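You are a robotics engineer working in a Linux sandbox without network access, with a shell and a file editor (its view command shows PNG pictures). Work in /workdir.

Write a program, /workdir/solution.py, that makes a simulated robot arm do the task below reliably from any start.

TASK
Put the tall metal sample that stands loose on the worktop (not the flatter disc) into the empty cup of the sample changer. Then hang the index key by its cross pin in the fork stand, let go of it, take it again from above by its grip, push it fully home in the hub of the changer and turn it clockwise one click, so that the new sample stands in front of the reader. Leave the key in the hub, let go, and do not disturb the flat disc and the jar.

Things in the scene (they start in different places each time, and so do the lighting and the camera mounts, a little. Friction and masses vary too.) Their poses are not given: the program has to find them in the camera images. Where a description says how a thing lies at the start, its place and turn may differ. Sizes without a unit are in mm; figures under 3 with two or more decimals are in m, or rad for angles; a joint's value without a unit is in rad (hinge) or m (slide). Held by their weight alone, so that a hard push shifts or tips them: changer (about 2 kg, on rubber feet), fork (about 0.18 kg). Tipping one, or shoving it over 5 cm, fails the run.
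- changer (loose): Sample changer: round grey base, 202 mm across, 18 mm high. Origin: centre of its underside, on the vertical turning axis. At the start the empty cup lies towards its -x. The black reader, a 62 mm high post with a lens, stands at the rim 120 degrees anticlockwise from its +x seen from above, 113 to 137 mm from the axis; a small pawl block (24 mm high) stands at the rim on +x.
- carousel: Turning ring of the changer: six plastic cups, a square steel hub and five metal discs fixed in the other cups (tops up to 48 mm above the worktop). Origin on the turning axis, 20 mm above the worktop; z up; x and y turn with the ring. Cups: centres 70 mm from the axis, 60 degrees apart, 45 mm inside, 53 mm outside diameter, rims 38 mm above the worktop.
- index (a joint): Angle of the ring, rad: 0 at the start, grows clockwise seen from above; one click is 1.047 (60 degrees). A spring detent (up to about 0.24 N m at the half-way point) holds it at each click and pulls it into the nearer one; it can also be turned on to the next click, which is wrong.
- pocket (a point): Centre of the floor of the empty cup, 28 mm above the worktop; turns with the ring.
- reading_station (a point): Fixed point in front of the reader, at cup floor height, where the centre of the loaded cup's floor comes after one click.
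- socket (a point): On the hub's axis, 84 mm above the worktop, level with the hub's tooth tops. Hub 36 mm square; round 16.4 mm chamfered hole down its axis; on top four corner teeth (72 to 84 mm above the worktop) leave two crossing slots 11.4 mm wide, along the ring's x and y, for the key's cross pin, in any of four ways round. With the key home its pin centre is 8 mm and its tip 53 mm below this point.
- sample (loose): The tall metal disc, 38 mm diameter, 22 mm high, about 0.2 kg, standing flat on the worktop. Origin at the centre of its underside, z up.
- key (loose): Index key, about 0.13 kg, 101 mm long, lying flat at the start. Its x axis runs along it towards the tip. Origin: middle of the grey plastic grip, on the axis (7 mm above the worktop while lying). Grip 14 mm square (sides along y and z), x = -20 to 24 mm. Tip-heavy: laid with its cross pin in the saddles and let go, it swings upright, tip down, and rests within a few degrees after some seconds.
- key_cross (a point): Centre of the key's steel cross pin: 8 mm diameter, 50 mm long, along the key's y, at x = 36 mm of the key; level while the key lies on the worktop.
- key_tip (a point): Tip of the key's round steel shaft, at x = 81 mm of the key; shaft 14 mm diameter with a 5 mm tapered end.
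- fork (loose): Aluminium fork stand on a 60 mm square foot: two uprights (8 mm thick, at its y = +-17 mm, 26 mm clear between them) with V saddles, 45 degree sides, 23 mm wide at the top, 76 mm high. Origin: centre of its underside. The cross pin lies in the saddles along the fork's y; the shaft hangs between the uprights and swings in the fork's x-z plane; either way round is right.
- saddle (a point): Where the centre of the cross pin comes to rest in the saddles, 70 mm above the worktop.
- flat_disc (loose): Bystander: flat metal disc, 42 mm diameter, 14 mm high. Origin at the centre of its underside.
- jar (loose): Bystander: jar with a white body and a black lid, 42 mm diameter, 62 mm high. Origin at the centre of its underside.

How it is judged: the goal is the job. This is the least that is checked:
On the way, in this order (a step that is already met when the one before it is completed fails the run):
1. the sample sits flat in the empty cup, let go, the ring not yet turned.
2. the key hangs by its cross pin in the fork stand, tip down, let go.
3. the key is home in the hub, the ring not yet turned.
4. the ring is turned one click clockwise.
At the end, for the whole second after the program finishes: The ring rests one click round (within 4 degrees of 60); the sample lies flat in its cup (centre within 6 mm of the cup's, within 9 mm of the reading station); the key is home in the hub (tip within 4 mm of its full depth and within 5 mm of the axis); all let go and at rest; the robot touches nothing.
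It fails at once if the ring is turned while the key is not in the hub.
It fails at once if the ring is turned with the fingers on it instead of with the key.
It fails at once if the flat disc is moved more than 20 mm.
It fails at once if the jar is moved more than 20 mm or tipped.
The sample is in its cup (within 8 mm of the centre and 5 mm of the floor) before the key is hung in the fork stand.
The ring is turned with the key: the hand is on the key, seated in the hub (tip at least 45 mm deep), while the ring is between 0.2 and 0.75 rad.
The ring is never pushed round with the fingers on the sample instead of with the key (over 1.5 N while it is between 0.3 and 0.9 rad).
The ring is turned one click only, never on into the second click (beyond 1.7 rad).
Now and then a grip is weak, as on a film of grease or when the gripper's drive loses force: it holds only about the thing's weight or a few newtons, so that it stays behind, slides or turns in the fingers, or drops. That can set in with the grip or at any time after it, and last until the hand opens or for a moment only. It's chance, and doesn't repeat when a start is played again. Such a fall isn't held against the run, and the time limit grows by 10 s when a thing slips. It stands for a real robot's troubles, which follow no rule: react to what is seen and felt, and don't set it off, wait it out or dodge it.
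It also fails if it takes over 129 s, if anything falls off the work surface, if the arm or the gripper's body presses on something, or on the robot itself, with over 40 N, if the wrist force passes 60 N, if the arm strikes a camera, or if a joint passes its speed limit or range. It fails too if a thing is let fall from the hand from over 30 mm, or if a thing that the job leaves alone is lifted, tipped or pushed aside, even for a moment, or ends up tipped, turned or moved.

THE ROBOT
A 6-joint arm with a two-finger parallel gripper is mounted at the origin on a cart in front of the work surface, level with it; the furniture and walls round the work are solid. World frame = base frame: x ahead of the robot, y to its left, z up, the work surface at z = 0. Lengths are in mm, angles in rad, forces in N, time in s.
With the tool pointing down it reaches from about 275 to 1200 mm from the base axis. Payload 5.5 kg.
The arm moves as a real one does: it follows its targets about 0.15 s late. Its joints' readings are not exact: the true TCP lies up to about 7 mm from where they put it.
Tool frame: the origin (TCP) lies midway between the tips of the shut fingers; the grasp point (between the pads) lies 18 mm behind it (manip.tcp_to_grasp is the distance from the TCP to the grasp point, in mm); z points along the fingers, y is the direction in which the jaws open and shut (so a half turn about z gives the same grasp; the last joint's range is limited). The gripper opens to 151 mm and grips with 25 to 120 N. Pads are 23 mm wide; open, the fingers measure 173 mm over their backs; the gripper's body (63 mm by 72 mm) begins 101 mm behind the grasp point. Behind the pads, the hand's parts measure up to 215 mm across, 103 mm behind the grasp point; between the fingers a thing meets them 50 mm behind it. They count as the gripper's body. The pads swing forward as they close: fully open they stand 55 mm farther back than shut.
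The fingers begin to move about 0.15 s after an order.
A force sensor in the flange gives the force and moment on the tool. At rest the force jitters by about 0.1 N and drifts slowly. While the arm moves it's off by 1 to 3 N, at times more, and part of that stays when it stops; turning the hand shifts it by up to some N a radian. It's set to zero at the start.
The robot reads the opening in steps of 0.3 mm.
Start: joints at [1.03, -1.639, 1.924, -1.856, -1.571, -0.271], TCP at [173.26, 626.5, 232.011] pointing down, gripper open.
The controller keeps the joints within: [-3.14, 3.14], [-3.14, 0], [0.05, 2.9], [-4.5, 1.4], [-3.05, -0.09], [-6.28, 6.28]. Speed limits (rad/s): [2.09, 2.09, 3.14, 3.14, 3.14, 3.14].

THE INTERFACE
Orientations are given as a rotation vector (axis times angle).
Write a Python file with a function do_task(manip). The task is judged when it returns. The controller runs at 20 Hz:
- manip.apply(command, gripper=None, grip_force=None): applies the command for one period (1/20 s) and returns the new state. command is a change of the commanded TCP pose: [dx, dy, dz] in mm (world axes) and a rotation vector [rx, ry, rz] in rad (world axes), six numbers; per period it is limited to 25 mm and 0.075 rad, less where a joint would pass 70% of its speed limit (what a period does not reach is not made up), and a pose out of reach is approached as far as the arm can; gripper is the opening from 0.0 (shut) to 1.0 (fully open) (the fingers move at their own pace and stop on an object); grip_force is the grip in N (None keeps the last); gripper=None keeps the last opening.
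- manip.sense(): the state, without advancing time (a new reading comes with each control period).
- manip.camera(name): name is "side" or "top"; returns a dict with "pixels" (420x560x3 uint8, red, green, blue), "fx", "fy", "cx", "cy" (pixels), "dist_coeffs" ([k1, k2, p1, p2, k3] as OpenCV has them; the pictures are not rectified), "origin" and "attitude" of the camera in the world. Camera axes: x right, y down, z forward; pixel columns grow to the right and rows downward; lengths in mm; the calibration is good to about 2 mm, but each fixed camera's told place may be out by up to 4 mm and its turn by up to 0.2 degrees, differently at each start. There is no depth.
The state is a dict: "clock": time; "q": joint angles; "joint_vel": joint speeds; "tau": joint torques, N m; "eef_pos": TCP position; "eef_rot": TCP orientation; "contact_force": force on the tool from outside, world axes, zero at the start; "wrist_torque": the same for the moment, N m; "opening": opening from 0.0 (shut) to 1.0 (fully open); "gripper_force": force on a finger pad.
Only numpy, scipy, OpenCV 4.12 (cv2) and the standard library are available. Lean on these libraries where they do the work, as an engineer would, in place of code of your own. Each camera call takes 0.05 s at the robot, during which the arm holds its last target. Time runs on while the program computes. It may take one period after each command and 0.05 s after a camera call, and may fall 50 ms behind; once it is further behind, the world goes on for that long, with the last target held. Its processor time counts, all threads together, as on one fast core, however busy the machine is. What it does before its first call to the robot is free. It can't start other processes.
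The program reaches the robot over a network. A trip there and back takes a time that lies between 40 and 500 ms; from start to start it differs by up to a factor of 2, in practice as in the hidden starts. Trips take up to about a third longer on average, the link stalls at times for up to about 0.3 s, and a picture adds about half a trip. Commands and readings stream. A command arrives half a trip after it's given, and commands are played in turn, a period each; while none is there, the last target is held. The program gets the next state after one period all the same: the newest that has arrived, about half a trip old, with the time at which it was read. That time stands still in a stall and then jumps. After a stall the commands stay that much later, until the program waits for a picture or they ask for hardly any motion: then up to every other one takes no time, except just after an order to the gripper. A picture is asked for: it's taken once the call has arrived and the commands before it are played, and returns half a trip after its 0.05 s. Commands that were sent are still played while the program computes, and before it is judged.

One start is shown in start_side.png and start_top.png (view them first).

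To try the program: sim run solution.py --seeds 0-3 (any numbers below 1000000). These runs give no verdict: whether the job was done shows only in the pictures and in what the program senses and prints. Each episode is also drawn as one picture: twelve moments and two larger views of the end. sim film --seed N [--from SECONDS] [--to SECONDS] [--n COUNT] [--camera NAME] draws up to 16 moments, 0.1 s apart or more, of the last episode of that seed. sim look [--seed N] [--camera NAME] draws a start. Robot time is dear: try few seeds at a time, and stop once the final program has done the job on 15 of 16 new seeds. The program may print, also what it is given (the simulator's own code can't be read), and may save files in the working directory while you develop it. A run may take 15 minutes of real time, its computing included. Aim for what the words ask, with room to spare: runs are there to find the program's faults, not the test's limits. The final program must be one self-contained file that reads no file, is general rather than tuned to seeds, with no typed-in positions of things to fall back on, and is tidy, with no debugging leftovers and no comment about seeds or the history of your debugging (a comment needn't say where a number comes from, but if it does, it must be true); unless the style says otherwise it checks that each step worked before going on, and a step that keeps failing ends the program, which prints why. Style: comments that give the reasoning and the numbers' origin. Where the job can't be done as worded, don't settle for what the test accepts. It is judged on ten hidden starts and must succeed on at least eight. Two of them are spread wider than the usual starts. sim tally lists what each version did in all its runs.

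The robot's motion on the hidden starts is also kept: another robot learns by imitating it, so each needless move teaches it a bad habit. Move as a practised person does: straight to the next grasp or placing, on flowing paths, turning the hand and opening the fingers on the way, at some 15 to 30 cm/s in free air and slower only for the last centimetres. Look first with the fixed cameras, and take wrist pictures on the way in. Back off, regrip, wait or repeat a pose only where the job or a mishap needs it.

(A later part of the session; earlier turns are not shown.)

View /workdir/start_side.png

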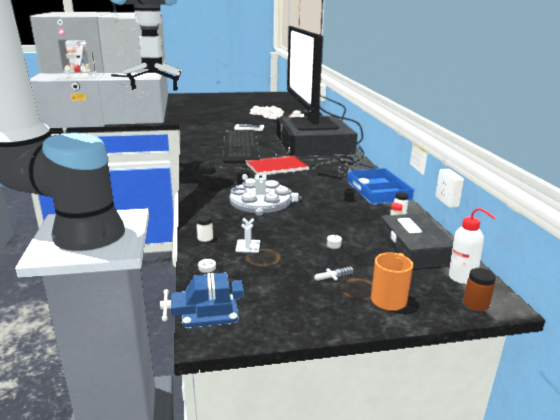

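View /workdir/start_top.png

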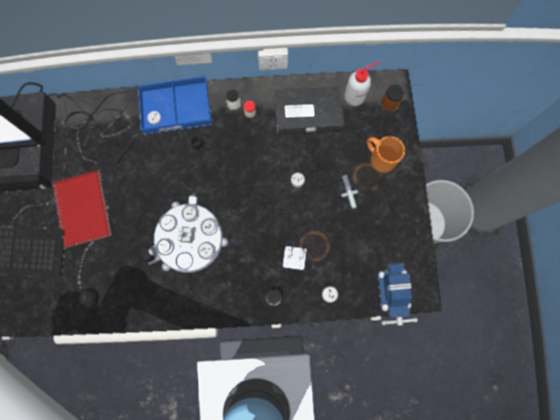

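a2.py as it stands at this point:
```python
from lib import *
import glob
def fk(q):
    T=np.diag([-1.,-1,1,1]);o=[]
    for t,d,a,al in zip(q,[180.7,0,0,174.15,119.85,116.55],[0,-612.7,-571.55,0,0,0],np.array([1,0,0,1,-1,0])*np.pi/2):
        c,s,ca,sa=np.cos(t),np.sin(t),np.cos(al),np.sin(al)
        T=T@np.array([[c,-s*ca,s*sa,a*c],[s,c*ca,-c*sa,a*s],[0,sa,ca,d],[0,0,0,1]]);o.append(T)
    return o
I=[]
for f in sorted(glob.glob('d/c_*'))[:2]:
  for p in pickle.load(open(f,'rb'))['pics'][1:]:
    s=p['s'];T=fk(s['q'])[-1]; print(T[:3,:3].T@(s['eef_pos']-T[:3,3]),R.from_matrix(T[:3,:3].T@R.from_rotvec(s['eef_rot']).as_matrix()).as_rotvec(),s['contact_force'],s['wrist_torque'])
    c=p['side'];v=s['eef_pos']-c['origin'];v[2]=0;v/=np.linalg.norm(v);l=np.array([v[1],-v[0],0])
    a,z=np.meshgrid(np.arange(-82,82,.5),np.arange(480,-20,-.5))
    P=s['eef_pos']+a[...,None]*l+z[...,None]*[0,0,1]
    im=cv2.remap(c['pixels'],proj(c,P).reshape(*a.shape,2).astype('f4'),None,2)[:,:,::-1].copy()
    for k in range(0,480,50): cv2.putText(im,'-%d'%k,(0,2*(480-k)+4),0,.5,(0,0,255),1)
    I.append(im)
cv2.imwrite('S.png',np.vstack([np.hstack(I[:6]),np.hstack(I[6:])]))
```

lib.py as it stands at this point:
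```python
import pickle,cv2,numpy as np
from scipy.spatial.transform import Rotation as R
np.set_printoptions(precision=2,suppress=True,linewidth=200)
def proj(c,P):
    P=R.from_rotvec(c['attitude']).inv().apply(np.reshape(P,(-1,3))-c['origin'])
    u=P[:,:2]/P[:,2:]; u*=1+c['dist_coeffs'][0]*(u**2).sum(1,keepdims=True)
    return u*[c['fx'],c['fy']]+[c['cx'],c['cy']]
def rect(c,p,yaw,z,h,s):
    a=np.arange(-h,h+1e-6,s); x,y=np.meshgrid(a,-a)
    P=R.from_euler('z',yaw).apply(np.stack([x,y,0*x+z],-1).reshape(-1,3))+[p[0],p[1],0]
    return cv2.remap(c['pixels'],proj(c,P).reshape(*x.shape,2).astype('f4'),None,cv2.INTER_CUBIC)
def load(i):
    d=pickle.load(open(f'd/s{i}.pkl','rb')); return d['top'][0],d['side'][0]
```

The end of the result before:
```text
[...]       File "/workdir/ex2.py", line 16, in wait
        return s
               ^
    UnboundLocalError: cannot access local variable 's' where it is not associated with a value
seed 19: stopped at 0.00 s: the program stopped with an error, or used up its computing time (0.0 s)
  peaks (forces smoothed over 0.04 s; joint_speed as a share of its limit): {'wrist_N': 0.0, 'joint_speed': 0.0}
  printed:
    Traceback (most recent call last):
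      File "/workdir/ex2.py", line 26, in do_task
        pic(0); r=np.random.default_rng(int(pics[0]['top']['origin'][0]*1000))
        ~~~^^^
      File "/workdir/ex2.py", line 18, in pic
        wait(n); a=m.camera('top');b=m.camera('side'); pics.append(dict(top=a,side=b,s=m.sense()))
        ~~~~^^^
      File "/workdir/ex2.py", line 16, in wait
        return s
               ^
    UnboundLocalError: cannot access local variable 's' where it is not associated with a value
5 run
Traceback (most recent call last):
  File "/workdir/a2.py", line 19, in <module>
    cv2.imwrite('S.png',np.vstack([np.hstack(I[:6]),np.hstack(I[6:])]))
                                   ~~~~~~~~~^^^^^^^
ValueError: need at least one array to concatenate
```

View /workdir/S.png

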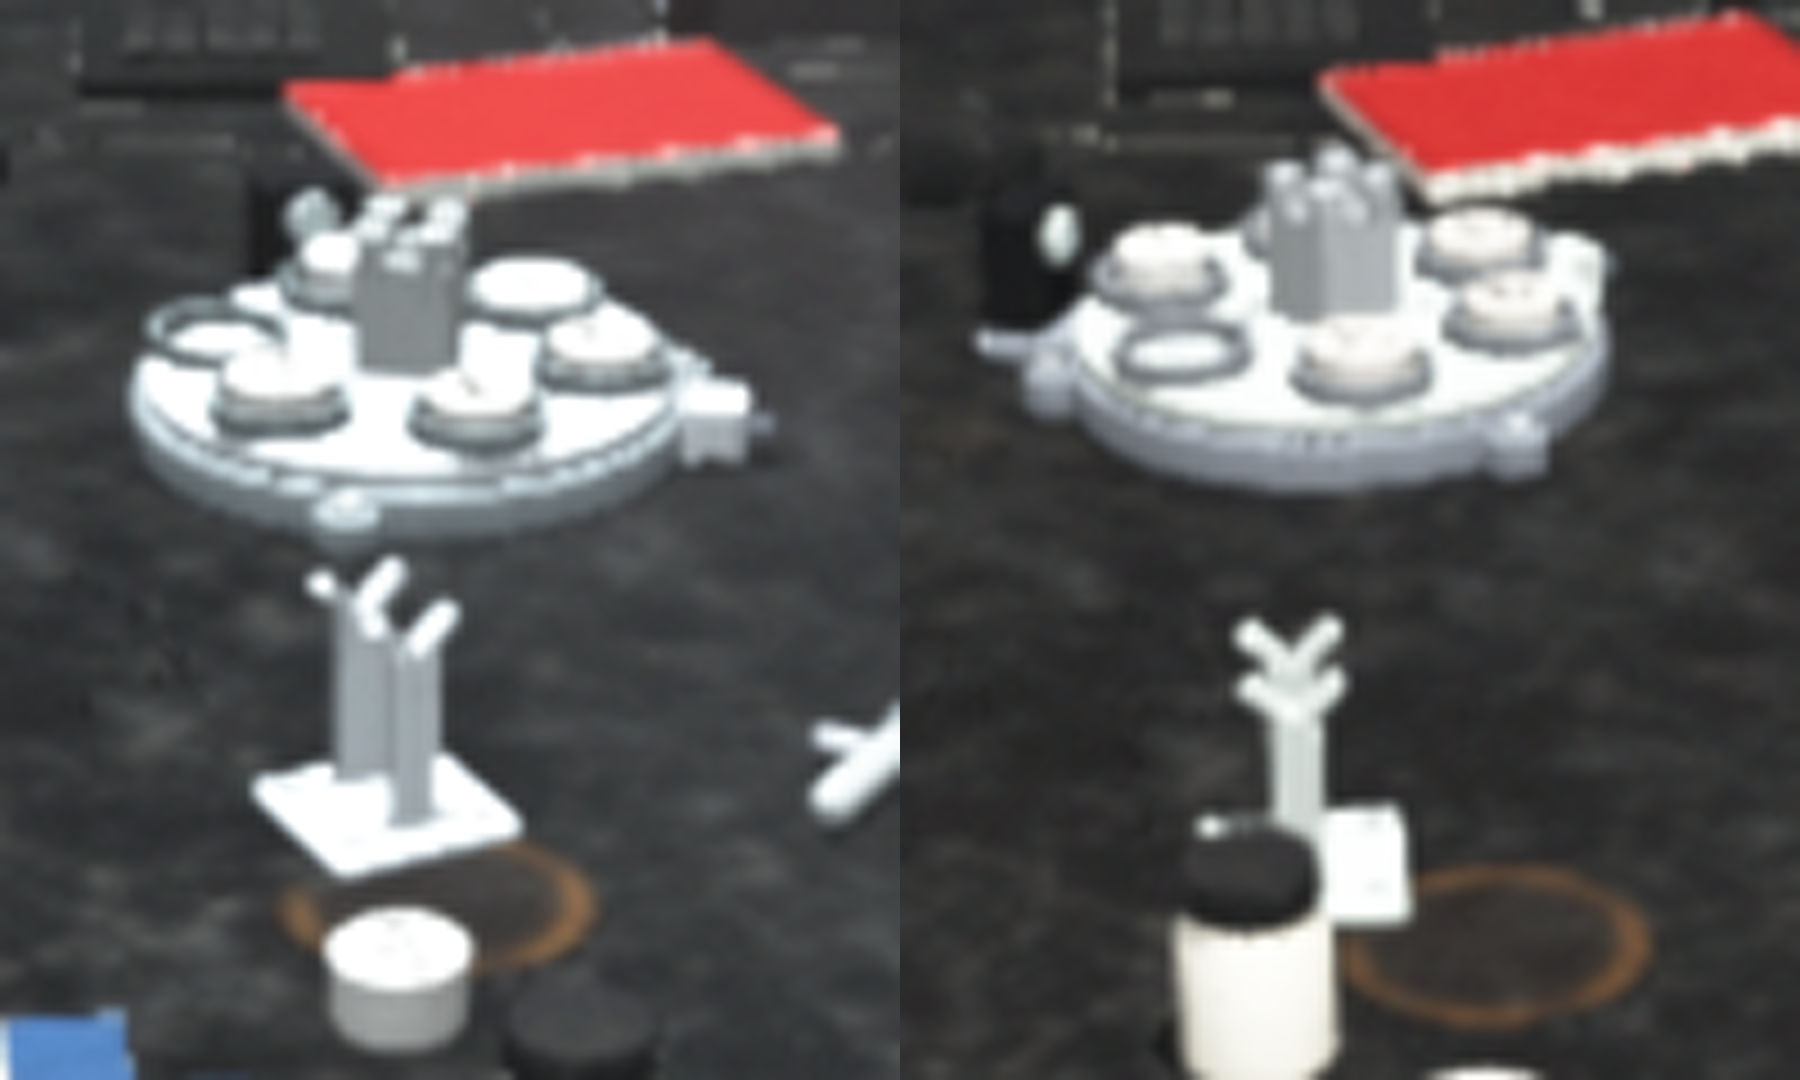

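```bash
cd /workdir; sed -i 's/pic(0); r=/pic(1); r=/' ex2.py; sim run ex2.py --seeds 10,12,13,14,19; python3 a2.py
```

View /workdir/S.png

```text
seed 10: ran (31.37 s)
  peaks (forces smoothed over 0.04 s; joint_speed as a share of its limit): {'wrist_N': 16.72, 'joint_speed': 0.56}
  printed:
    [400.02298782  49.98844597   2.39493021] 2.364545645578766
    [ 760.05509658 -260.04106878    3.37908374] 2.4272339775929264
seed 12: ran (35.73 s)
  peaks (forces smoothed over 0.04 s; joint_speed as a share of its limit): {'wrist_N': 28.28, 'joint_speed': 0.48}
  printed:
    [400.04995537  49.97245958   2.35990868] 2.9154311870752334
    [ 760.03961437 -260.03617761    3.39055537] 2.7258821250185217
seed 13: ran (32.77 s)
  peaks (forces smoothed over 0.04 s; joint_speed as a share of its limit): {'wrist_N': 21.1, 'joint_speed': 0.5}
  printed:
    [400.06450377  49.98927099   2.3727402 ] 2.0088974273169438
    [ 760.08666355 -260.0221013     3.38095109] 2.267963402290931
seed 14: ran (32.79 s)
  peaks (forces smoothed over 0.04 s; joint_speed as a share of its limit): {'wrist_N': 21.25, 'joint_speed': 0.55}
  printed:
    [400.04346789  49.97523118   2.37425248] 2.6203087282801234
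    [ 760.00931875 -260.02159815    3.41731289] 2.12111489849336
seed 19: ran (33.04 s)
  peaks (forces smoothed over 0.04 s; joint_speed as a share of its limit): {'wrist_N': 26.08, 'joint_speed': 0.56}
  printed:
    [400.00699112  49.99392833   2.38461193] 2.078066644071688
    [ 760.0257932 -260.0383124    3.4076997] 2.553411239326791
seed 10 drawn, picture: /workdir/pics/film_32_10.png
seed 12 drawn, picture: /workdir/pics/film_32_12.png
seed 13 drawn, picture: /workdir/pics/film_32_13.png
seed 14 drawn, picture: /workdir/pics/film_32_14.png
seed 19 drawn, picture: /workdir/pics/film_32_19.png
5 run
[ -0.36   0.21 282.29] [-0.    0.   -1.57] [0.04 0.24 0.09] [-0.03 -0.02 -0.  ]
[ -0.07   0.41 282.37] [-0.    0.   -1.57] [-0.64  0.87 -0.22] [-0.02 -0.02 -0.  ]
[  0.13   0.37 282.38] [ 0.   -0.   -1.57] [-0.59  0.83  0.  ] [-0.03 -0.03  0.01]
[ -0.1    0.4  282.36] [-0.    0.   -1.57] [-0.56  0.93 -0.37] [-0.04 -0.03 -0.  ]
[ -0.35  -0.21 282.36] [-0.   -0.   -1.57] [0.57 0.53 0.09] [-0.03 -0.01 -0.  ]
[ -0.02   0.23 282.29] [-0.    0.   -1.57] [-0.66  0.78 -0.22] [-0.05 -0.03  0.01]
[ -0.03   0.41 282.29] [ 0.    0.   -1.57] [ 0.86 -0.64 -0.17] [-0.02 -0.01  0.  ]
[  0.33   0.26 282.37] [-0.    0.   -1.57] [ 0.47 -1.66 -0.23] [-0.01 -0.02  0.01]
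[ -0.25   0.3  282.38] [-0.    0.   -1.57] [-0.17  0.27 -0.32] [-0.02 -0.03 -0.01]
[ -0.41   0.02 282.36] [ 0.   -0.   -1.57] [ 0.06  1.13 -0.3 ] [-0.02 -0.02 -0.02]
[ -0.33   0.24 282.36] [-0.    0.   -1.57] [ 0.89 -0.05 -0.72] [-0.04 -0.03 -0.  ]
[ -0.06   0.23 282.29] [-0.    0.   -1.57] [ 0.44 -0.41 -0.13] [-0.03 -0.02  0.01]
```

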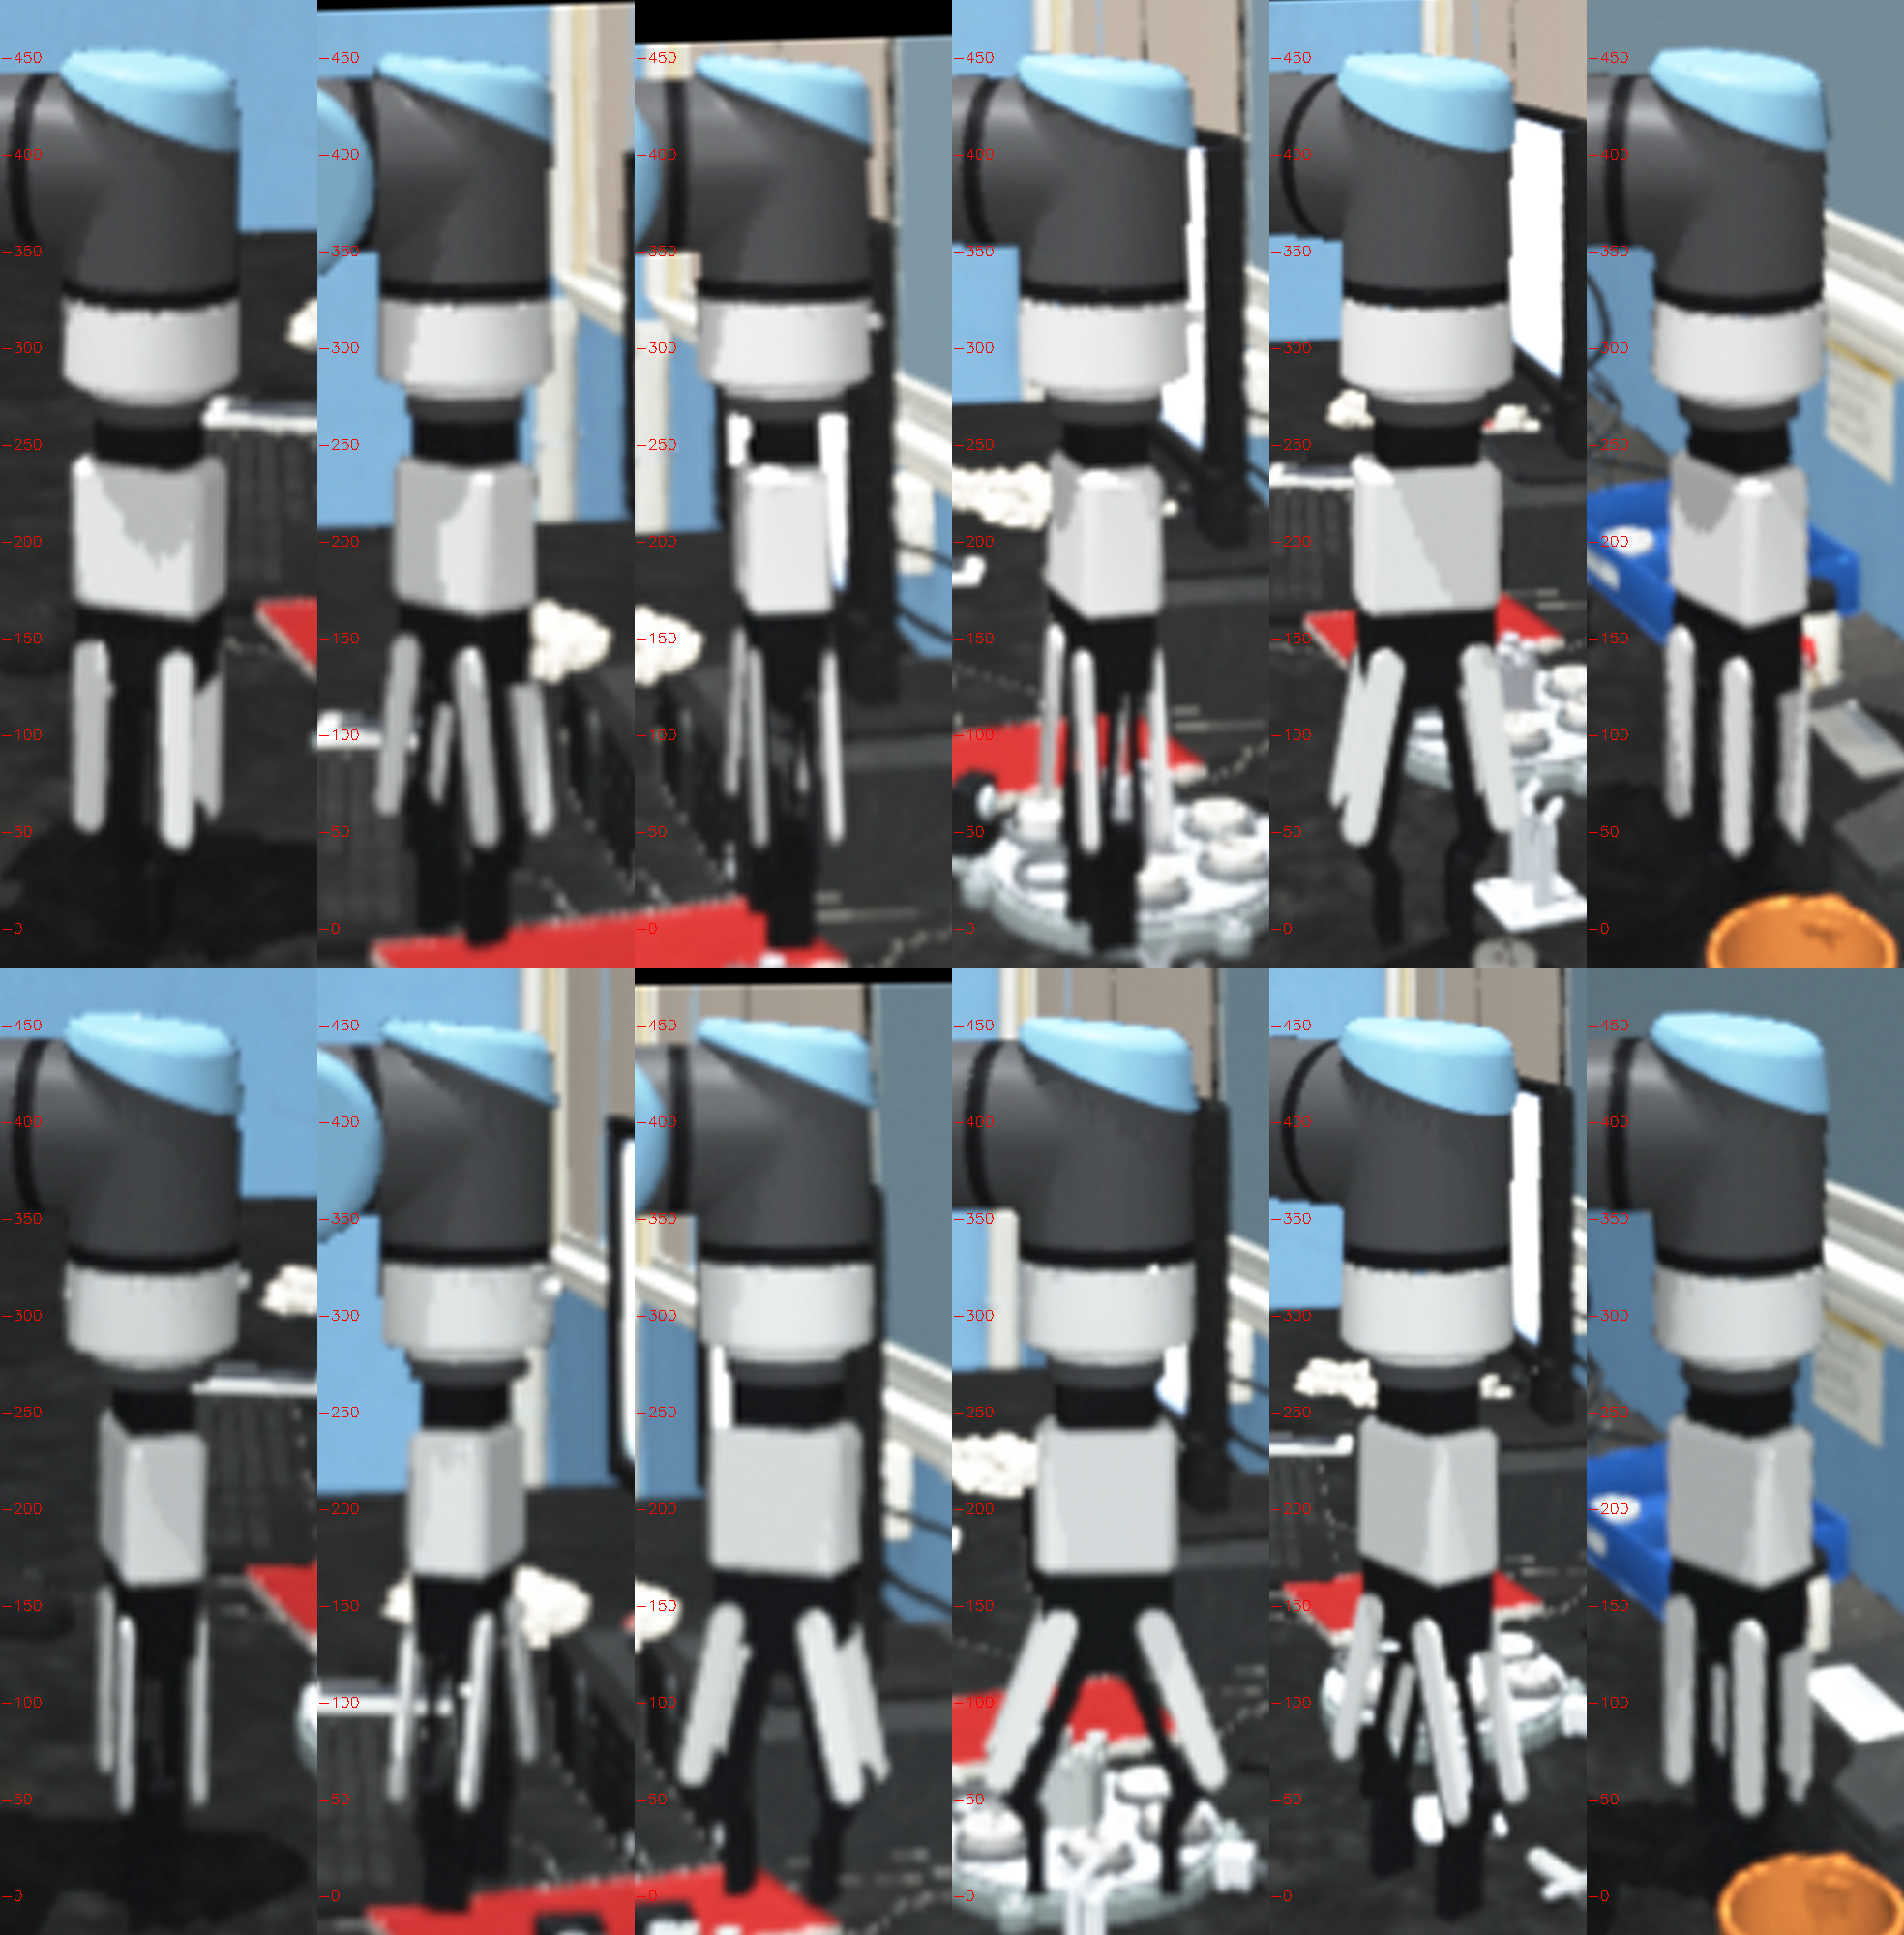

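```bash
cd /workdir; cat > vis.py <<'E'
import cv2
import numpy as np
from scipy.optimize import least_squares
from scipy.spatial.transform import Rotation

cv2.setNumThreads(1)
X, Y, Z = np.eye(3)


class Failure(Exception):
    """A step cannot be done; the message says why."""


# ------------------------------------------------------------------ geometry

def turn(rotvec):
    return cv2.Rodrigues(np.asarray(rotvec, float))[0]


def pose(position=(0, 0, 0), rotvec=(0, 0, 0)):
    T = np.eye(4)
    T[:3, :3], T[:3, 3] = turn(rotvec), position
    return T


def carry(T, points):
    return np.asarray(points, float) @ T[:3, :3].T + T[:3, 3]


def yaw_of(T):
    return np.arctan2(T[1, 0], T[0, 0])


def unit(v):
    return v / np.linalg.norm(v)


def nearest(angle, target, period):
    """The angle, give or take whole periods, that lies nearest to target."""
    return angle + period * np.round((target - angle) / period)


def box(x, y, z):
    """A convex solid is a pair of matching rings of corners."""
    return [[(x[i], y[j], h) for i, j in ((0, 0), (1, 0), (1, 1), (0, 1))] for h in z]


def rod(radius, span, axis=2, centre=(0, 0), sides=20):
    a = np.arange(sides) * 2 * np.pi / sides
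    rings = [np.c_[centre[0] + r * np.cos(a), centre[1] + r * np.sin(a), np.full(sides, h)]
             for r, h in zip(np.broadcast_to(radius, 2), span)]
    return np.roll(rings, axis + 1, axis=2)


def polar(radius, degrees):
    return radius * np.array([np.cos(np.radians(degrees)), np.sin(np.radians(degrees))])


class Shape:
    """Convex solids, each given as (layer, material, rings). Higher layers are
    drawn over lower ones. Materials named 'dark...' are dark, the others pale."""

    def __init__(self, centre, solids):
        self.centre = np.array(centre, float)
        names = sorted({s[1] for s in solids})
        self.pale = np.array([not n.startswith('dark') for n in names])
        self.layers = np.array([s[0] for s in solids])
        corners, self.faces, rows = [], [], []
        for part, (_, material, rings) in enumerate(solids):
            points = np.concatenate(rings).astype(float)
            n, first = len(points) // 2, len(corners)
            corners += list(points)
            faces = [[i, (i + 1) % n, n + (i + 1) % n, n + i] for i in range(n)]
            for face in faces + [list(range(n)), list(range(n, 2 * n))]:
                p = points[face]
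                normal = unit(np.cross(p[1] - p[0], p[2] - p[0]))
                normal *= np.sign(normal @ (p.mean(0) - points.mean(0)))
                self.faces.append(first + np.array(face))
                rows.append([*p.mean(0), *normal, part, names.index(material)])
        rows = np.array(rows)
        self.corners, self.middles, self.normals = np.array(corners), rows[:, :3], rows[:, 3:6]
        self.part, self.material = rows[:, 6:].T.astype(int)
        self.part_centres = np.array([np.concatenate(s[2]).mean(0) for s in solids])


# -------------------------------------------------------------------- vision

BLUR = 0.85
PALE = 110


class Picture:
    def __init__(self, name, shot):
        self.name = name
        self.pixels = shot['pixels']
        self.grey = cv2.min(cv2.min(self.pixels[..., 0], self.pixels[..., 1]),
                            self.pixels[..., 2]).astype(np.float32)
        self.focal, self.middle = np.array([shot['fx'], shot['fy']]), np.array([shot['cx'], shot['cy']])
        self.distortion = np.asarray(shot['dist_coeffs'], float)
        self.told = self.pose = pose(shot['origin'], shot['attitude'])

    def project(self, points, T=None):
        T = self.pose if T is None else T
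        p = (np.asarray(points, float) - T[:3, 3]) @ T[:3, :3]
        x, y = p[..., 0] / p[..., 2], p[..., 1] / p[..., 2]
        k1, k2, p1, p2, k3 = self.distortion
        r = x * x + y * y
        k = 1 + r * (k1 + r * (k2 + r * k3))
        return np.stack([x * k + 2 * p1 * x * y + p2 * (r + 2 * x * x),
                         y * k + 2 * p2 * x * y + p1 * (r + 2 * y * y)], -1) * self.focal + self.middle

    def at_height(self, pixel, z):
        """Where the ray through a pixel meets the level z."""
        normal = (np.reshape(pixel, (-1, 1, 2)) - self.middle) / self.focal
        flat = cv2.undistortPoints(normal, np.eye(3), self.distortion)[:, 0]
        rays = np.c_[flat, np.ones(len(flat))] @ self.pose[:3, :3].T
        return np.squeeze(self.pose[:3, 3] + rays * (z - self.pose[2, 3]) / rays[:, 2:])

    def across(self, point):
        """3x2 matrix: the move square to the line of sight that shifts point by one pixel."""
        return np.linalg.pinv((self.project(point + np.eye(3)) - self.project(point)).T)

    def cover(self, things):
        """Mask of the pixels that the given (shape, pose) pairs may touch."""
        mask = np.zeros(self.grey.shape, np.uint8)
        for shape, T in things:
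            uv = self.project(carry(T, shape.corners)).round().astype(np.int32)
            for face in shape.faces:
                cv2.fillConvexPoly(mask, uv[face], 1)
        return cv2.dilate(mask, np.ones((5, 5))) > 0

    def render(self, shape, T, corner, size, fine=4):
        """Per material three blurred images: its cover, and that weighted by how
        far its faces turn sideways and up. Any lighting is near a blend of them."""
        eye = self.pose[:3, 3]
        uv = (self.project(carry(T, shape.corners)) - corner + 0.5) * fine - 0.5
        uv = (uv * 16).round().astype(np.int32)
        normals = shape.normals @ T[:3, :3].T
        facing = np.flatnonzero(((eye - carry(T, shape.middles)) * normals).sum(1) > 0)
        far = np.linalg.norm((carry(T, shape.part_centres) - eye)[:, :2], axis=1)
        order = np.lexsort((-far[shape.part[facing]], shape.layers[shape.part[facing]]))
        labels = np.zeros(size[::-1] * fine, np.uint16)
        for i in facing[order]:
            cv2.fillConvexPoly(labels, uv[shape.faces[i]], int(i) + 1, cv2.LINE_8, 4)
        sideways = unit(np.cross(T[:3, 3] - eye, Z))
        table = np.zeros((len(normals) + 1, len(shape.pale), 3), np.float32)
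        table[1 + np.arange(len(normals)), shape.material] = np.c_[
            np.ones(len(normals)), normals @ sideways, normals[:, 2].clip(0)]
        layers = [cv2.resize(table[:, m].take(labels, axis=0), tuple(size), interpolation=cv2.INTER_AREA)
                  for m in range(len(shape.pale))]
        return np.concatenate([cv2.GaussianBlur(layer, (5, 5), BLUR) for layer in layers], axis=2)

    def fit(self, shape, T, reach=0, spin=None, behind=None, ignore=None, rounds=4):
        """Shift a shape across the line of sight (and turn it about the axis spin)
        until its rendering matches the picture. Returns (pose, match)."""
        T = T.copy()
        uv = self.project(carry(T, shape.corners))
        corner = np.maximum(uv.min(0) - reach - 4, 0).astype(int)
        size = np.minimum(uv.max(0) + reach + 6, self.grey.shape[::-1]).astype(int) - corner
        if size.min() < 2 * reach + 6:
            return T, 0.0
        window = np.s_[corner[1]:corner[1] + size[1], corner[0]:corner[0] + size[0]]
        seen = self.grey[window]
        if behind is None:
            back = np.full_like(seen, np.median(seen[seen <= max(PALE - 20, seen.min())]))
        else:
            back = behind[window]
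        valid = np.ones_like(seen) if ignore is None else np.float32(~ignore[window])
        step = self.across(carry(T, shape.centre))
        is_pale, was_pale = (np.clip((g - PALE) / 25, -1, 1) for g in (seen, back))
        sign = np.where(shape.pale, 1, -1).astype(np.float32)
        if reach:
            cover = self.render(shape, T, corner, size, 2)[reach:-reach, reach:-reach, ::3]
            votes = (cv2.matchTemplate(is_pale * valid, cover @ sign, cv2.TM_CCORR)
                     - cv2.matchTemplate(is_pale * was_pale * valid, cover.sum(2), cv2.TM_CCORR))
            T[:3, 3] += step @ (np.array(cv2.minMaxLoc(votes)[3]) - reach)
        nudge = 2.0 / np.linalg.norm(shape.corners - shape.centre, axis=1).max()

        def spun(angle):
            centre = carry(T, shape.centre)
            return pose(centre, spin * angle) @ pose(-centre) @ T

        def blend(basis, shades):
            return basis @ shades - basis[..., ::3].sum(2) * back

        weight = valid
        for _ in range(rounds):
            basis = self.render(shape, T, corner, size)
            cover = basis[..., ::3].sum(2)
            near = (cv2.dilate(cover, np.ones((3, 3))) > 0.03) & (valid > 0)
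            if near.sum() < 20:
                return T, 0.0
            wanted = (seen - (1 - cover) * back)[near]
            shades = solve(basis[near], wanted, weight[near]).astype(np.float32)
            error = seen - back - blend(basis, shades)
            weight = valid / (1 + (error / 40) ** 2)
            slopes = [back * np.gradient(cover, axis=a) - np.gradient(basis @ shades, axis=a) for a in (1, 0)]
            if spin is not None:
                ahead, astern = (self.render(shape, spun(a), corner, size) for a in (nudge / 2, -nudge / 2))
                slopes.append(blend(ahead - astern, shades))
            change = solve(np.c_[np.stack(slopes, -1)[near], basis[near]], wanted, weight[near])
            if spin is not None:
                T = spun(nudge * np.clip(change[2], -2, 2))
            T[:3, 3] += step @ np.clip(change[:2], -1, 1)
        drawn = basis[..., ::3] @ sign
        telling = valid * (np.abs(drawn) > 0.6) * (drawn * was_pale < 0)
        self.dbg = (seen, seen - error, np.mean(np.log1p((error[near] / 40) ** 2)), np.sum(np.log1p((error / 40) ** 2)*valid))
        return T, float((telling * (drawn * is_pale > 0)).sum() / max(telling.sum(), 12))


def solve(A, b, weight):
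    """Weighted least squares, damped so that unseen materials do no harm."""
    Aw = (A * weight[:, None]).astype(float)
    return np.linalg.solve(Aw.T @ A + 0.01 * np.eye(A.shape[1]), Aw.T @ b)


def changer(pr=96,fr=108,fs=12,fh=12,p1=124,pw=12,b0=0,dr=19,dh=45):
    return Shape((0, 0, 20), [
    *[(0, 'base', rod(fs, (0, fh), centre=polar(fr, a), sides=10)) for a in (30, 150, 270)],
    (1, 'base', rod(101, (b0, 18), sides=48)),
    (2, 'plate', rod(pr, (20, 28), sides=48)),
    (2, 'plate', box((100, p1), (-pw, pw), (0, 24))),
    *[(3, 'cup', rod(26.5, (28, 38), centre=polar(70, a))) for a in range(0, 360, 60)],
    (4, 'plate', rod(22.5, (37.9, 38), centre=polar(70, 180))),
    *[(4, 'plate', rod(dr, (38, dh), centre=polar(70, a), sides=14)) for a in (0, 60, 120, 240, 300)],
    (5, 'hub', box((-18, 18), (-18, 18), (28, 80)))])
def fork(fh=6,w=7,t=4):
    return Shape((0, 0, 6), [
    (0, 'foot', box((-30, 30), (-30, 30), (0, fh))),
    *[(1, 'post', box((-w, w), (y - 4, y + 4), (fh, 64))) for y in (-17, 17)],
    *[(2, 'post', [[(0, v, 64.3), (s * 11.5, v, 76), (s * (11.5+t), v, 76-t), (s * t, v, 64.3-t)] for v in (y - 4, y + 4)])
      for y in (-17, 17) for s in (-1, 1)]])
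CHANGER=changer();FORK=fork()
SAMPLE = Shape((0, 0, 11), [(0, 'metal', rod(19, (0, 22)))])
DISC = Shape((0, 0, 7), [(0, 'metal', rod(21, (0, 14)))])
KEY = Shape((36, 0, 0), [
    (0, 'steel', rod(4, (-25, 25), axis=1, centre=(0, 36), sides=8)),
    (1, 'grip', box((-20, 24), (-7, 7), (-7, 7))),
    (1, 'steel', rod(7, (24, 76), axis=0, sides=12)),
    (1, 'steel', rod((7, 4), (76, 81), axis=0, sides=12))])
def hand(a=24,b=36,c=4,z0=167,z1=243,nr=26,z2=268,gr=32,z3=284,z4=325,rr=45,ba=22,bb=33):
    oc=[(a,b-c),(a-c,b),(c-a,b),(-a,b-c),(-a,c-b),(c-a,-b),(a-c,-b),(a,c-b)]
    return Shape((0,0,-205),[
    (0,'dark',box((-ba,ba),(-bb,bb),(-z0,-z0+12))),
    (1,'body',[[(x,y,-h) for x,y in oc] for h in (z0,z1)]),
    (2,'dark',rod(nr,(-z1,-z2))),
    (3,'dark neck',rod(gr,(-z2,-z3))),
    (4,'ring',rod(rr,(-z3,-z4),sides=24)),
    (5,'dark',rod(rr,(-z4,-z4-8),sides=24))])
def cap(r=45,rt=40,h0=420,h1=448,s0=18,s1=5,x=0):
    lo=rod(r,(0,1),sides=32)[0];hi=rod(rt,(0,1),sides=32)[0];hi[:,0]+=x
    lo[:,2]=h0-s0*lo[:,0]/r;hi[:,2]=h1-s1*hi[:,0]/rt
    return Shape((0,0,435),[(0,'cap',[lo,hi])])


def survey(top):
    """Rough poses"""
    mask = cv2.morphologyEx(np.uint8(top.grey > PALE), cv2.MORPH_CLOSE, np.ones((3, 3)))
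    found = []
    for contour in cv2.findContours(mask, cv2.RETR_EXTERNAL, cv2.CHAIN_APPROX_NONE)[0]:
        area = cv2.contourArea(contour)
        if not 50 < area < 6000:
            continue
        blob = cv2.drawContours(np.zeros_like(mask), [contour], 0, 1, -1)
        surround = top.pixels[cv2.dilate(blob, np.ones((9, 9))) > cv2.dilate(blob, np.ones((5, 5)))]
        if np.median(surround.max(1)) > 90:
            continue
        outline = top.at_height(contour[:, 0].astype(float), 12)[:, :2].astype(np.float32)
        centre, sides, angle = cv2.minAreaRect(outline)
        found.append((np.array(centre), sorted(sides), cv2.contourArea(outline), outline, np.radians(angle) + (sides[1] > sides[0]) * np.pi / 2))
    return found
E
cat > a3.py <<'E'
from lib import *
from vis import *
for i in range(20):
    t,s=load(i); top=Picture('top',t)
    print(i,[(c.round().astype(int).tolist(),np.round(sd).astype(int).tolist(),int(a)) for c,sd,a,_,_ in survey(top)])
E
python3 a3.py
```

```text
0 [([58, 637], [210, 235], 24265), ([96, 1], [227, 323], 38312), ([226, -425], [25, 104], 1115), ([236, 343], [26, 486], 10489), ([445, -209], [43, 43], 1543), ([450, -394], [41, 41], 1336), ([488, -50], [64, 66], 3811), ([543, -619], [135, 191], 20826), ([699, -64], [46, 98], 1465), ([606, 137], [205, 241], 33999), ([831, 69], [25, 40], 556), ([887, -190], [43, 96], 3823), ([926, 16], [30, 41], 783), ([899, 796], [99, 226], 11288), ([953, -379], [72, 115], 5736)]
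1 [([58, -5], [203, 321], 39495), ([224, -430], [23, 106], 1087), ([232, 336], [26, 482], 10372), ([413, -288], [44, 47], 1590), ([508, -147], [41, 42], 1352), ([543, -69], [64, 65], 3839), ([547, -628], [143, 189], 10759), ([667, -203], [47, 97], 1509), ([632, 206], [206, 227], 33933), ([883, -190], [43, 93], 3738), ([921, 11], [29, 41], 741), ([885, 786], [93, 207], 9837), ([951, -381], [72, 110], 5153)]
2 [([-5, 691], [161, 329], 28003), ([80, 1], [246, 317], 44524), ([235, 344], [27, 484], 11408), ([226, -425], [26, 106], 1209), ([432, -338], [44, 44], 1562), ([497, 62], [65, 66], 3886), ([594, -172], [45, 97], 1551), ([634, 52], [39, 40], 1317), ([543, -623], [143, 191], 21329), ([592, 245], [208, 217], 33204), ([887, -189], [44, 94], 3902), ([923, 20], [28, 44], 661), ([896, 789], [91, 202], 9446), ([955, -377], [71, 111], 4516)]
3 [([26, 626], [197, 228], 22418), ([230, 345], [24, 486], 9929), ([221, -421], [25, 104], 1175), ([408, -144], [63, 63], 3603), ([437, -305], [43, 44], 1540), ([541, -381], [46, 95], 1424), ([465, 232], [206, 221], 33708), ([541, -616], [137, 190], 6507), ([668, -142], [40, 40], 1283), ([881, -185], [46, 92], 3856), ([877, 766], [69, 150], 5164), ([915, 16], [29, 40], 630), ([947, -374], [71, 112], 5043)]
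4 [([42, 665], [127, 146], 9449), ([98, 1], [210, 321], 35418), ([230, 341], [24, 483], 9913), ([218, -423], [25, 104], 1119), ([458, 22], [65, 65], 3851), ([473, -340], [45, 46], 1582), ([556, -250], [48, 98], 1622), ([538, -620], [137, 187], 6290), ([641, 72], [39, 41], 1323), ([576, 250], [207, 221], 34355), ([878, 760], [67, 147], 5092), ([878, -190], [43, 95], 3931), ([916, 13], [26, 40], 578)]
5 [([-5, 10], [53, 143], 5944), ([11, 686], [164, 334], 28770), ([81, 0], [236, 321], 40153), ([231, 341], [27, 485], 11310), ([223, -410], [23, 135], 1354), ([426, -161], [44, 44], 1564), ([439, 53], [65, 65], 3844), ([512, -463], [39, 43], 1346), ([552, -244], [48, 97], 1614), ([535, -623], [140, 189], 6040), ([599, 216], [210, 217], 34179), ([882, -190], [44, 92], 3812), ([892, 783], [92, 201], 9478)]
6 [([-38, 659], [176, 347], 31512), ([226, -428], [23, 103], 1101), ([231, 338], [26, 486], 10958), ([354, -323], [44, 46], 1565), ([390, -204], [41, 41], 1308), ([434, -102], [64, 65], 3833), ([544, -629], [145, 190], 7226), ([623, -186], [47, 97], 1514), ([571, 191], [211, 219], 34640), ([888, -189], [46, 95], 3852), ([922, 13], [26, 38], 605), ([893, 801], [94, 220], 10553)]
7 [([23, 630], [149, 172], 12756), ([61, -2], [194, 319], 38924), ([225, -426], [23, 102], 1090), ([233, 342], [23, 484], 9628), ([442, -265], [40, 41], 1303), ([454, -144], [64, 65], 3835), ([507, 166], [211, 217], 34259), ([547, -620], [134, 188], 5152), ([615, -136], [46, 97], 1453), ([703, -7], [43, 44], 1582), ([877, 746], [55, 114], 3179), ([887, -188], [46, 92], 3892)]
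8 [([91, 675], [165, 225], 18284), ([58, -2], [191, 322], 37008), ([229, 342], [28, 484], 11489), ([222, -427], [23, 106], 1146), ([369, -303], [41, 41], 1327), ([424, -82], [64, 64], 3920), ([477, -248], [46, 102], 1709), ([473, 196], [211, 219], 34270), ([634, -83], [43, 45], 1572), ([536, -623], [137, 190], 6492), ([884, 754], [71, 144], 5117), ([883, -191], [46, 96], 3852), ([919, 15], [27, 38], 567)]
9 [([231, -411], [25, 131], 1221), ([-27, 634], [179, 418], 43301), ([237, 342], [27, 484], 11283), ([377, -221], [43, 44], 1557), ([420, -140], [64, 65], 3774), ([542, -622], [143, 190], 6615), ([604, -188], [47, 97], 1548), ([648, -15], [39, 40], 1316), ([539, 149], [209, 218], 33800), ([891, -188], [45, 95], 3834), ([942, 808], [147, 248], 20856)]
10 [([56, 624], [211, 253], 26511), ([232, 343], [26, 485], 10840), ([224, -424], [23, 104], 1189), ([440, -187], [44, 44], 1541), ([532, -256], [39, 42], 1281), ([591, -80], [65, 65], 3807), ([540, -621], [143, 189], 22114), ([663, -193], [45, 95], 1400), ([628, 163], [210, 217], 34236), ([885, -188], [44, 91], 3801), ([885, 765], [74, 160], 6093), ([921, 14], [30, 42], 830), ([948, -379], [72, 114], 5541)]
11 [([70, -2], [165, 321], 38081), ([46, 627], [193, 208], 20104), ([218, -427], [22, 106], 1188), ([226, 340], [26, 482], 10651), ([341, -234], [43, 45], 1508), ([405, -139], [64, 64], 3693), ([523, -239], [45, 95], 1324), ([450, 179], [207, 213], 32138), ([580, -60], [38, 39], 1247), ([532, -623], [138, 190], 15515), ([878, -188], [44, 93], 3742), ([913, 16], [29, 39], 668), ([891, 794], [94, 223], 10726), ([947, -379], [72, 108], 4439)]
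12 [([-28, 657], [172, 342], 30298), ([224, -422], [23, 103], 1081), ([233, 343], [26, 486], 10564), ([438, -305], [44, 44], 1564), ([474, -141], [41, 41], 1331), ([540, -623], [143, 191], 6590), ([593, -144], [65, 66], 3871), ([710, -108], [47, 95], 1486), ([627, 149], [206, 225], 34500), ([884, -188], [45, 95], 3844), ([898, 803], [98, 226], 11443)]
13 [([42, 654], [214, 245], 26071), ([82, 0], [256, 322], 42553), ([235, 338], [24, 483], 10051), ([225, -427], [23, 104], 1019), ([455, -183], [43, 46], 1588), ([506, -33], [65, 66], 3882), ([582, -303], [45, 93], 1382), ([546, -625], [143, 190], 8008), ([697, -12], [39, 40], 1320), ([599, 129], [210, 218], 34483), ([888, -189], [43, 92], 3903), ([888, 787], [86, 188], 8276), ([924, 11], [33, 41], 779), ([952, -379], [72, 112], 5269)]
14 [([91, 2], [205, 318], 36028), ([224, -423], [25, 106], 1180), ([227, 343], [28, 486], 11933), ([558, -126], [38, 42], 1305), ([536, -619], [141, 190], 22125), ([596, -22], [64, 67], 3822), ([622, -153], [47, 93], 1543), ([694, -26], [45, 45], 1593), ([633, 246], [206, 225], 34292), ([882, -183], [43, 96], 3847), ([919, 18], [35, 44], 1003), ([891, 796], [91, 207], 9342), ([948, -374], [72, 117], 5825)]
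15 [([10, 602], [219, 224], 24261), ([222, -424], [22, 106], 1065), ([229, 341], [27, 487], 11085), ([395, -280], [40, 40], 1312), ([415, -209], [43, 43], 1545), ([466, -68], [64, 65], 3780), ([542, -270], [48, 99], 1625), ([537, -620], [139, 189], 6124), ([530, 182], [206, 227], 34520), ([884, -186], [46, 96], 3900), ([901, 821], [107, 251], 13983)]
16 [([52, -4], [200, 321], 40221), ([-10, 665], [174, 383], 37237), ([221, -429], [23, 103], 1086), ([228, 338], [26, 484], 10850), ([367, -271], [41, 41], 1306), ([411, -159], [64, 65], 3754), ([470, -315], [48, 97], 1557), ([537, -628], [141, 189], 6371), ([683, -103], [45, 46], 1577), ([610, 120], [210, 217], 34116), ([885, -192], [44, 92], 3761), ([894, 799], [104, 235], 12385)]
17 [([29, 639], [190, 219], 20629), ([229, 342], [23, 484], 9462), ([221, -425], [22, 101], 1013), ([422, -368], [43, 44], 1478), ([434, -233], [37, 38], 1208), ([468, -12], [64, 64], 3738), ([557, -348], [44, 96], 1340), ([540, -618], [135, 187], 5443), ([595, 253], [209, 216], 33862), ([879, -188], [43, 95], 3868), ([881, 773], [76, 169], 6553)]
18 [([71, 4], [251, 321], 39963), ([227, -406], [26, 130], 1400), ([232, 343], [29, 485], 12010), ([361, -312], [43, 47], 1532), ([419, -237], [41, 41], 1269), ([454, -97], [62, 62], 3714), ([523, -289], [46, 96], 1417), ([537, -618], [145, 188], 22451), ([620, 146], [204, 234], 33778), ([884, -183], [45, 95], 3819), ([921, 20], [31, 38], 792), ([949, -372], [71, 112], 5212), ([937, 802], [151, 233], 19150)]
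19 [([-5, 690], [163, 316], 25982), ([84, 3], [236, 321], 40598), ([233, 344], [27, 487], 11044), ([228, -407], [24, 130], 1274), ([450, -301], [38, 42], 1295), ([458, -206], [44, 44], 1537), ([568, 55], [63, 64], 3841), ([542, -619], [144, 191], 8027), ([627, -68], [44, 95], 1387), ([603, 252], [207, 221], 34072), ([886, -182], [44, 91], 3934), ([922, 18], [29, 39], 724), ([891, 795], [93, 203], 9504), ([957, -375], [71, 97], 3283)]
```

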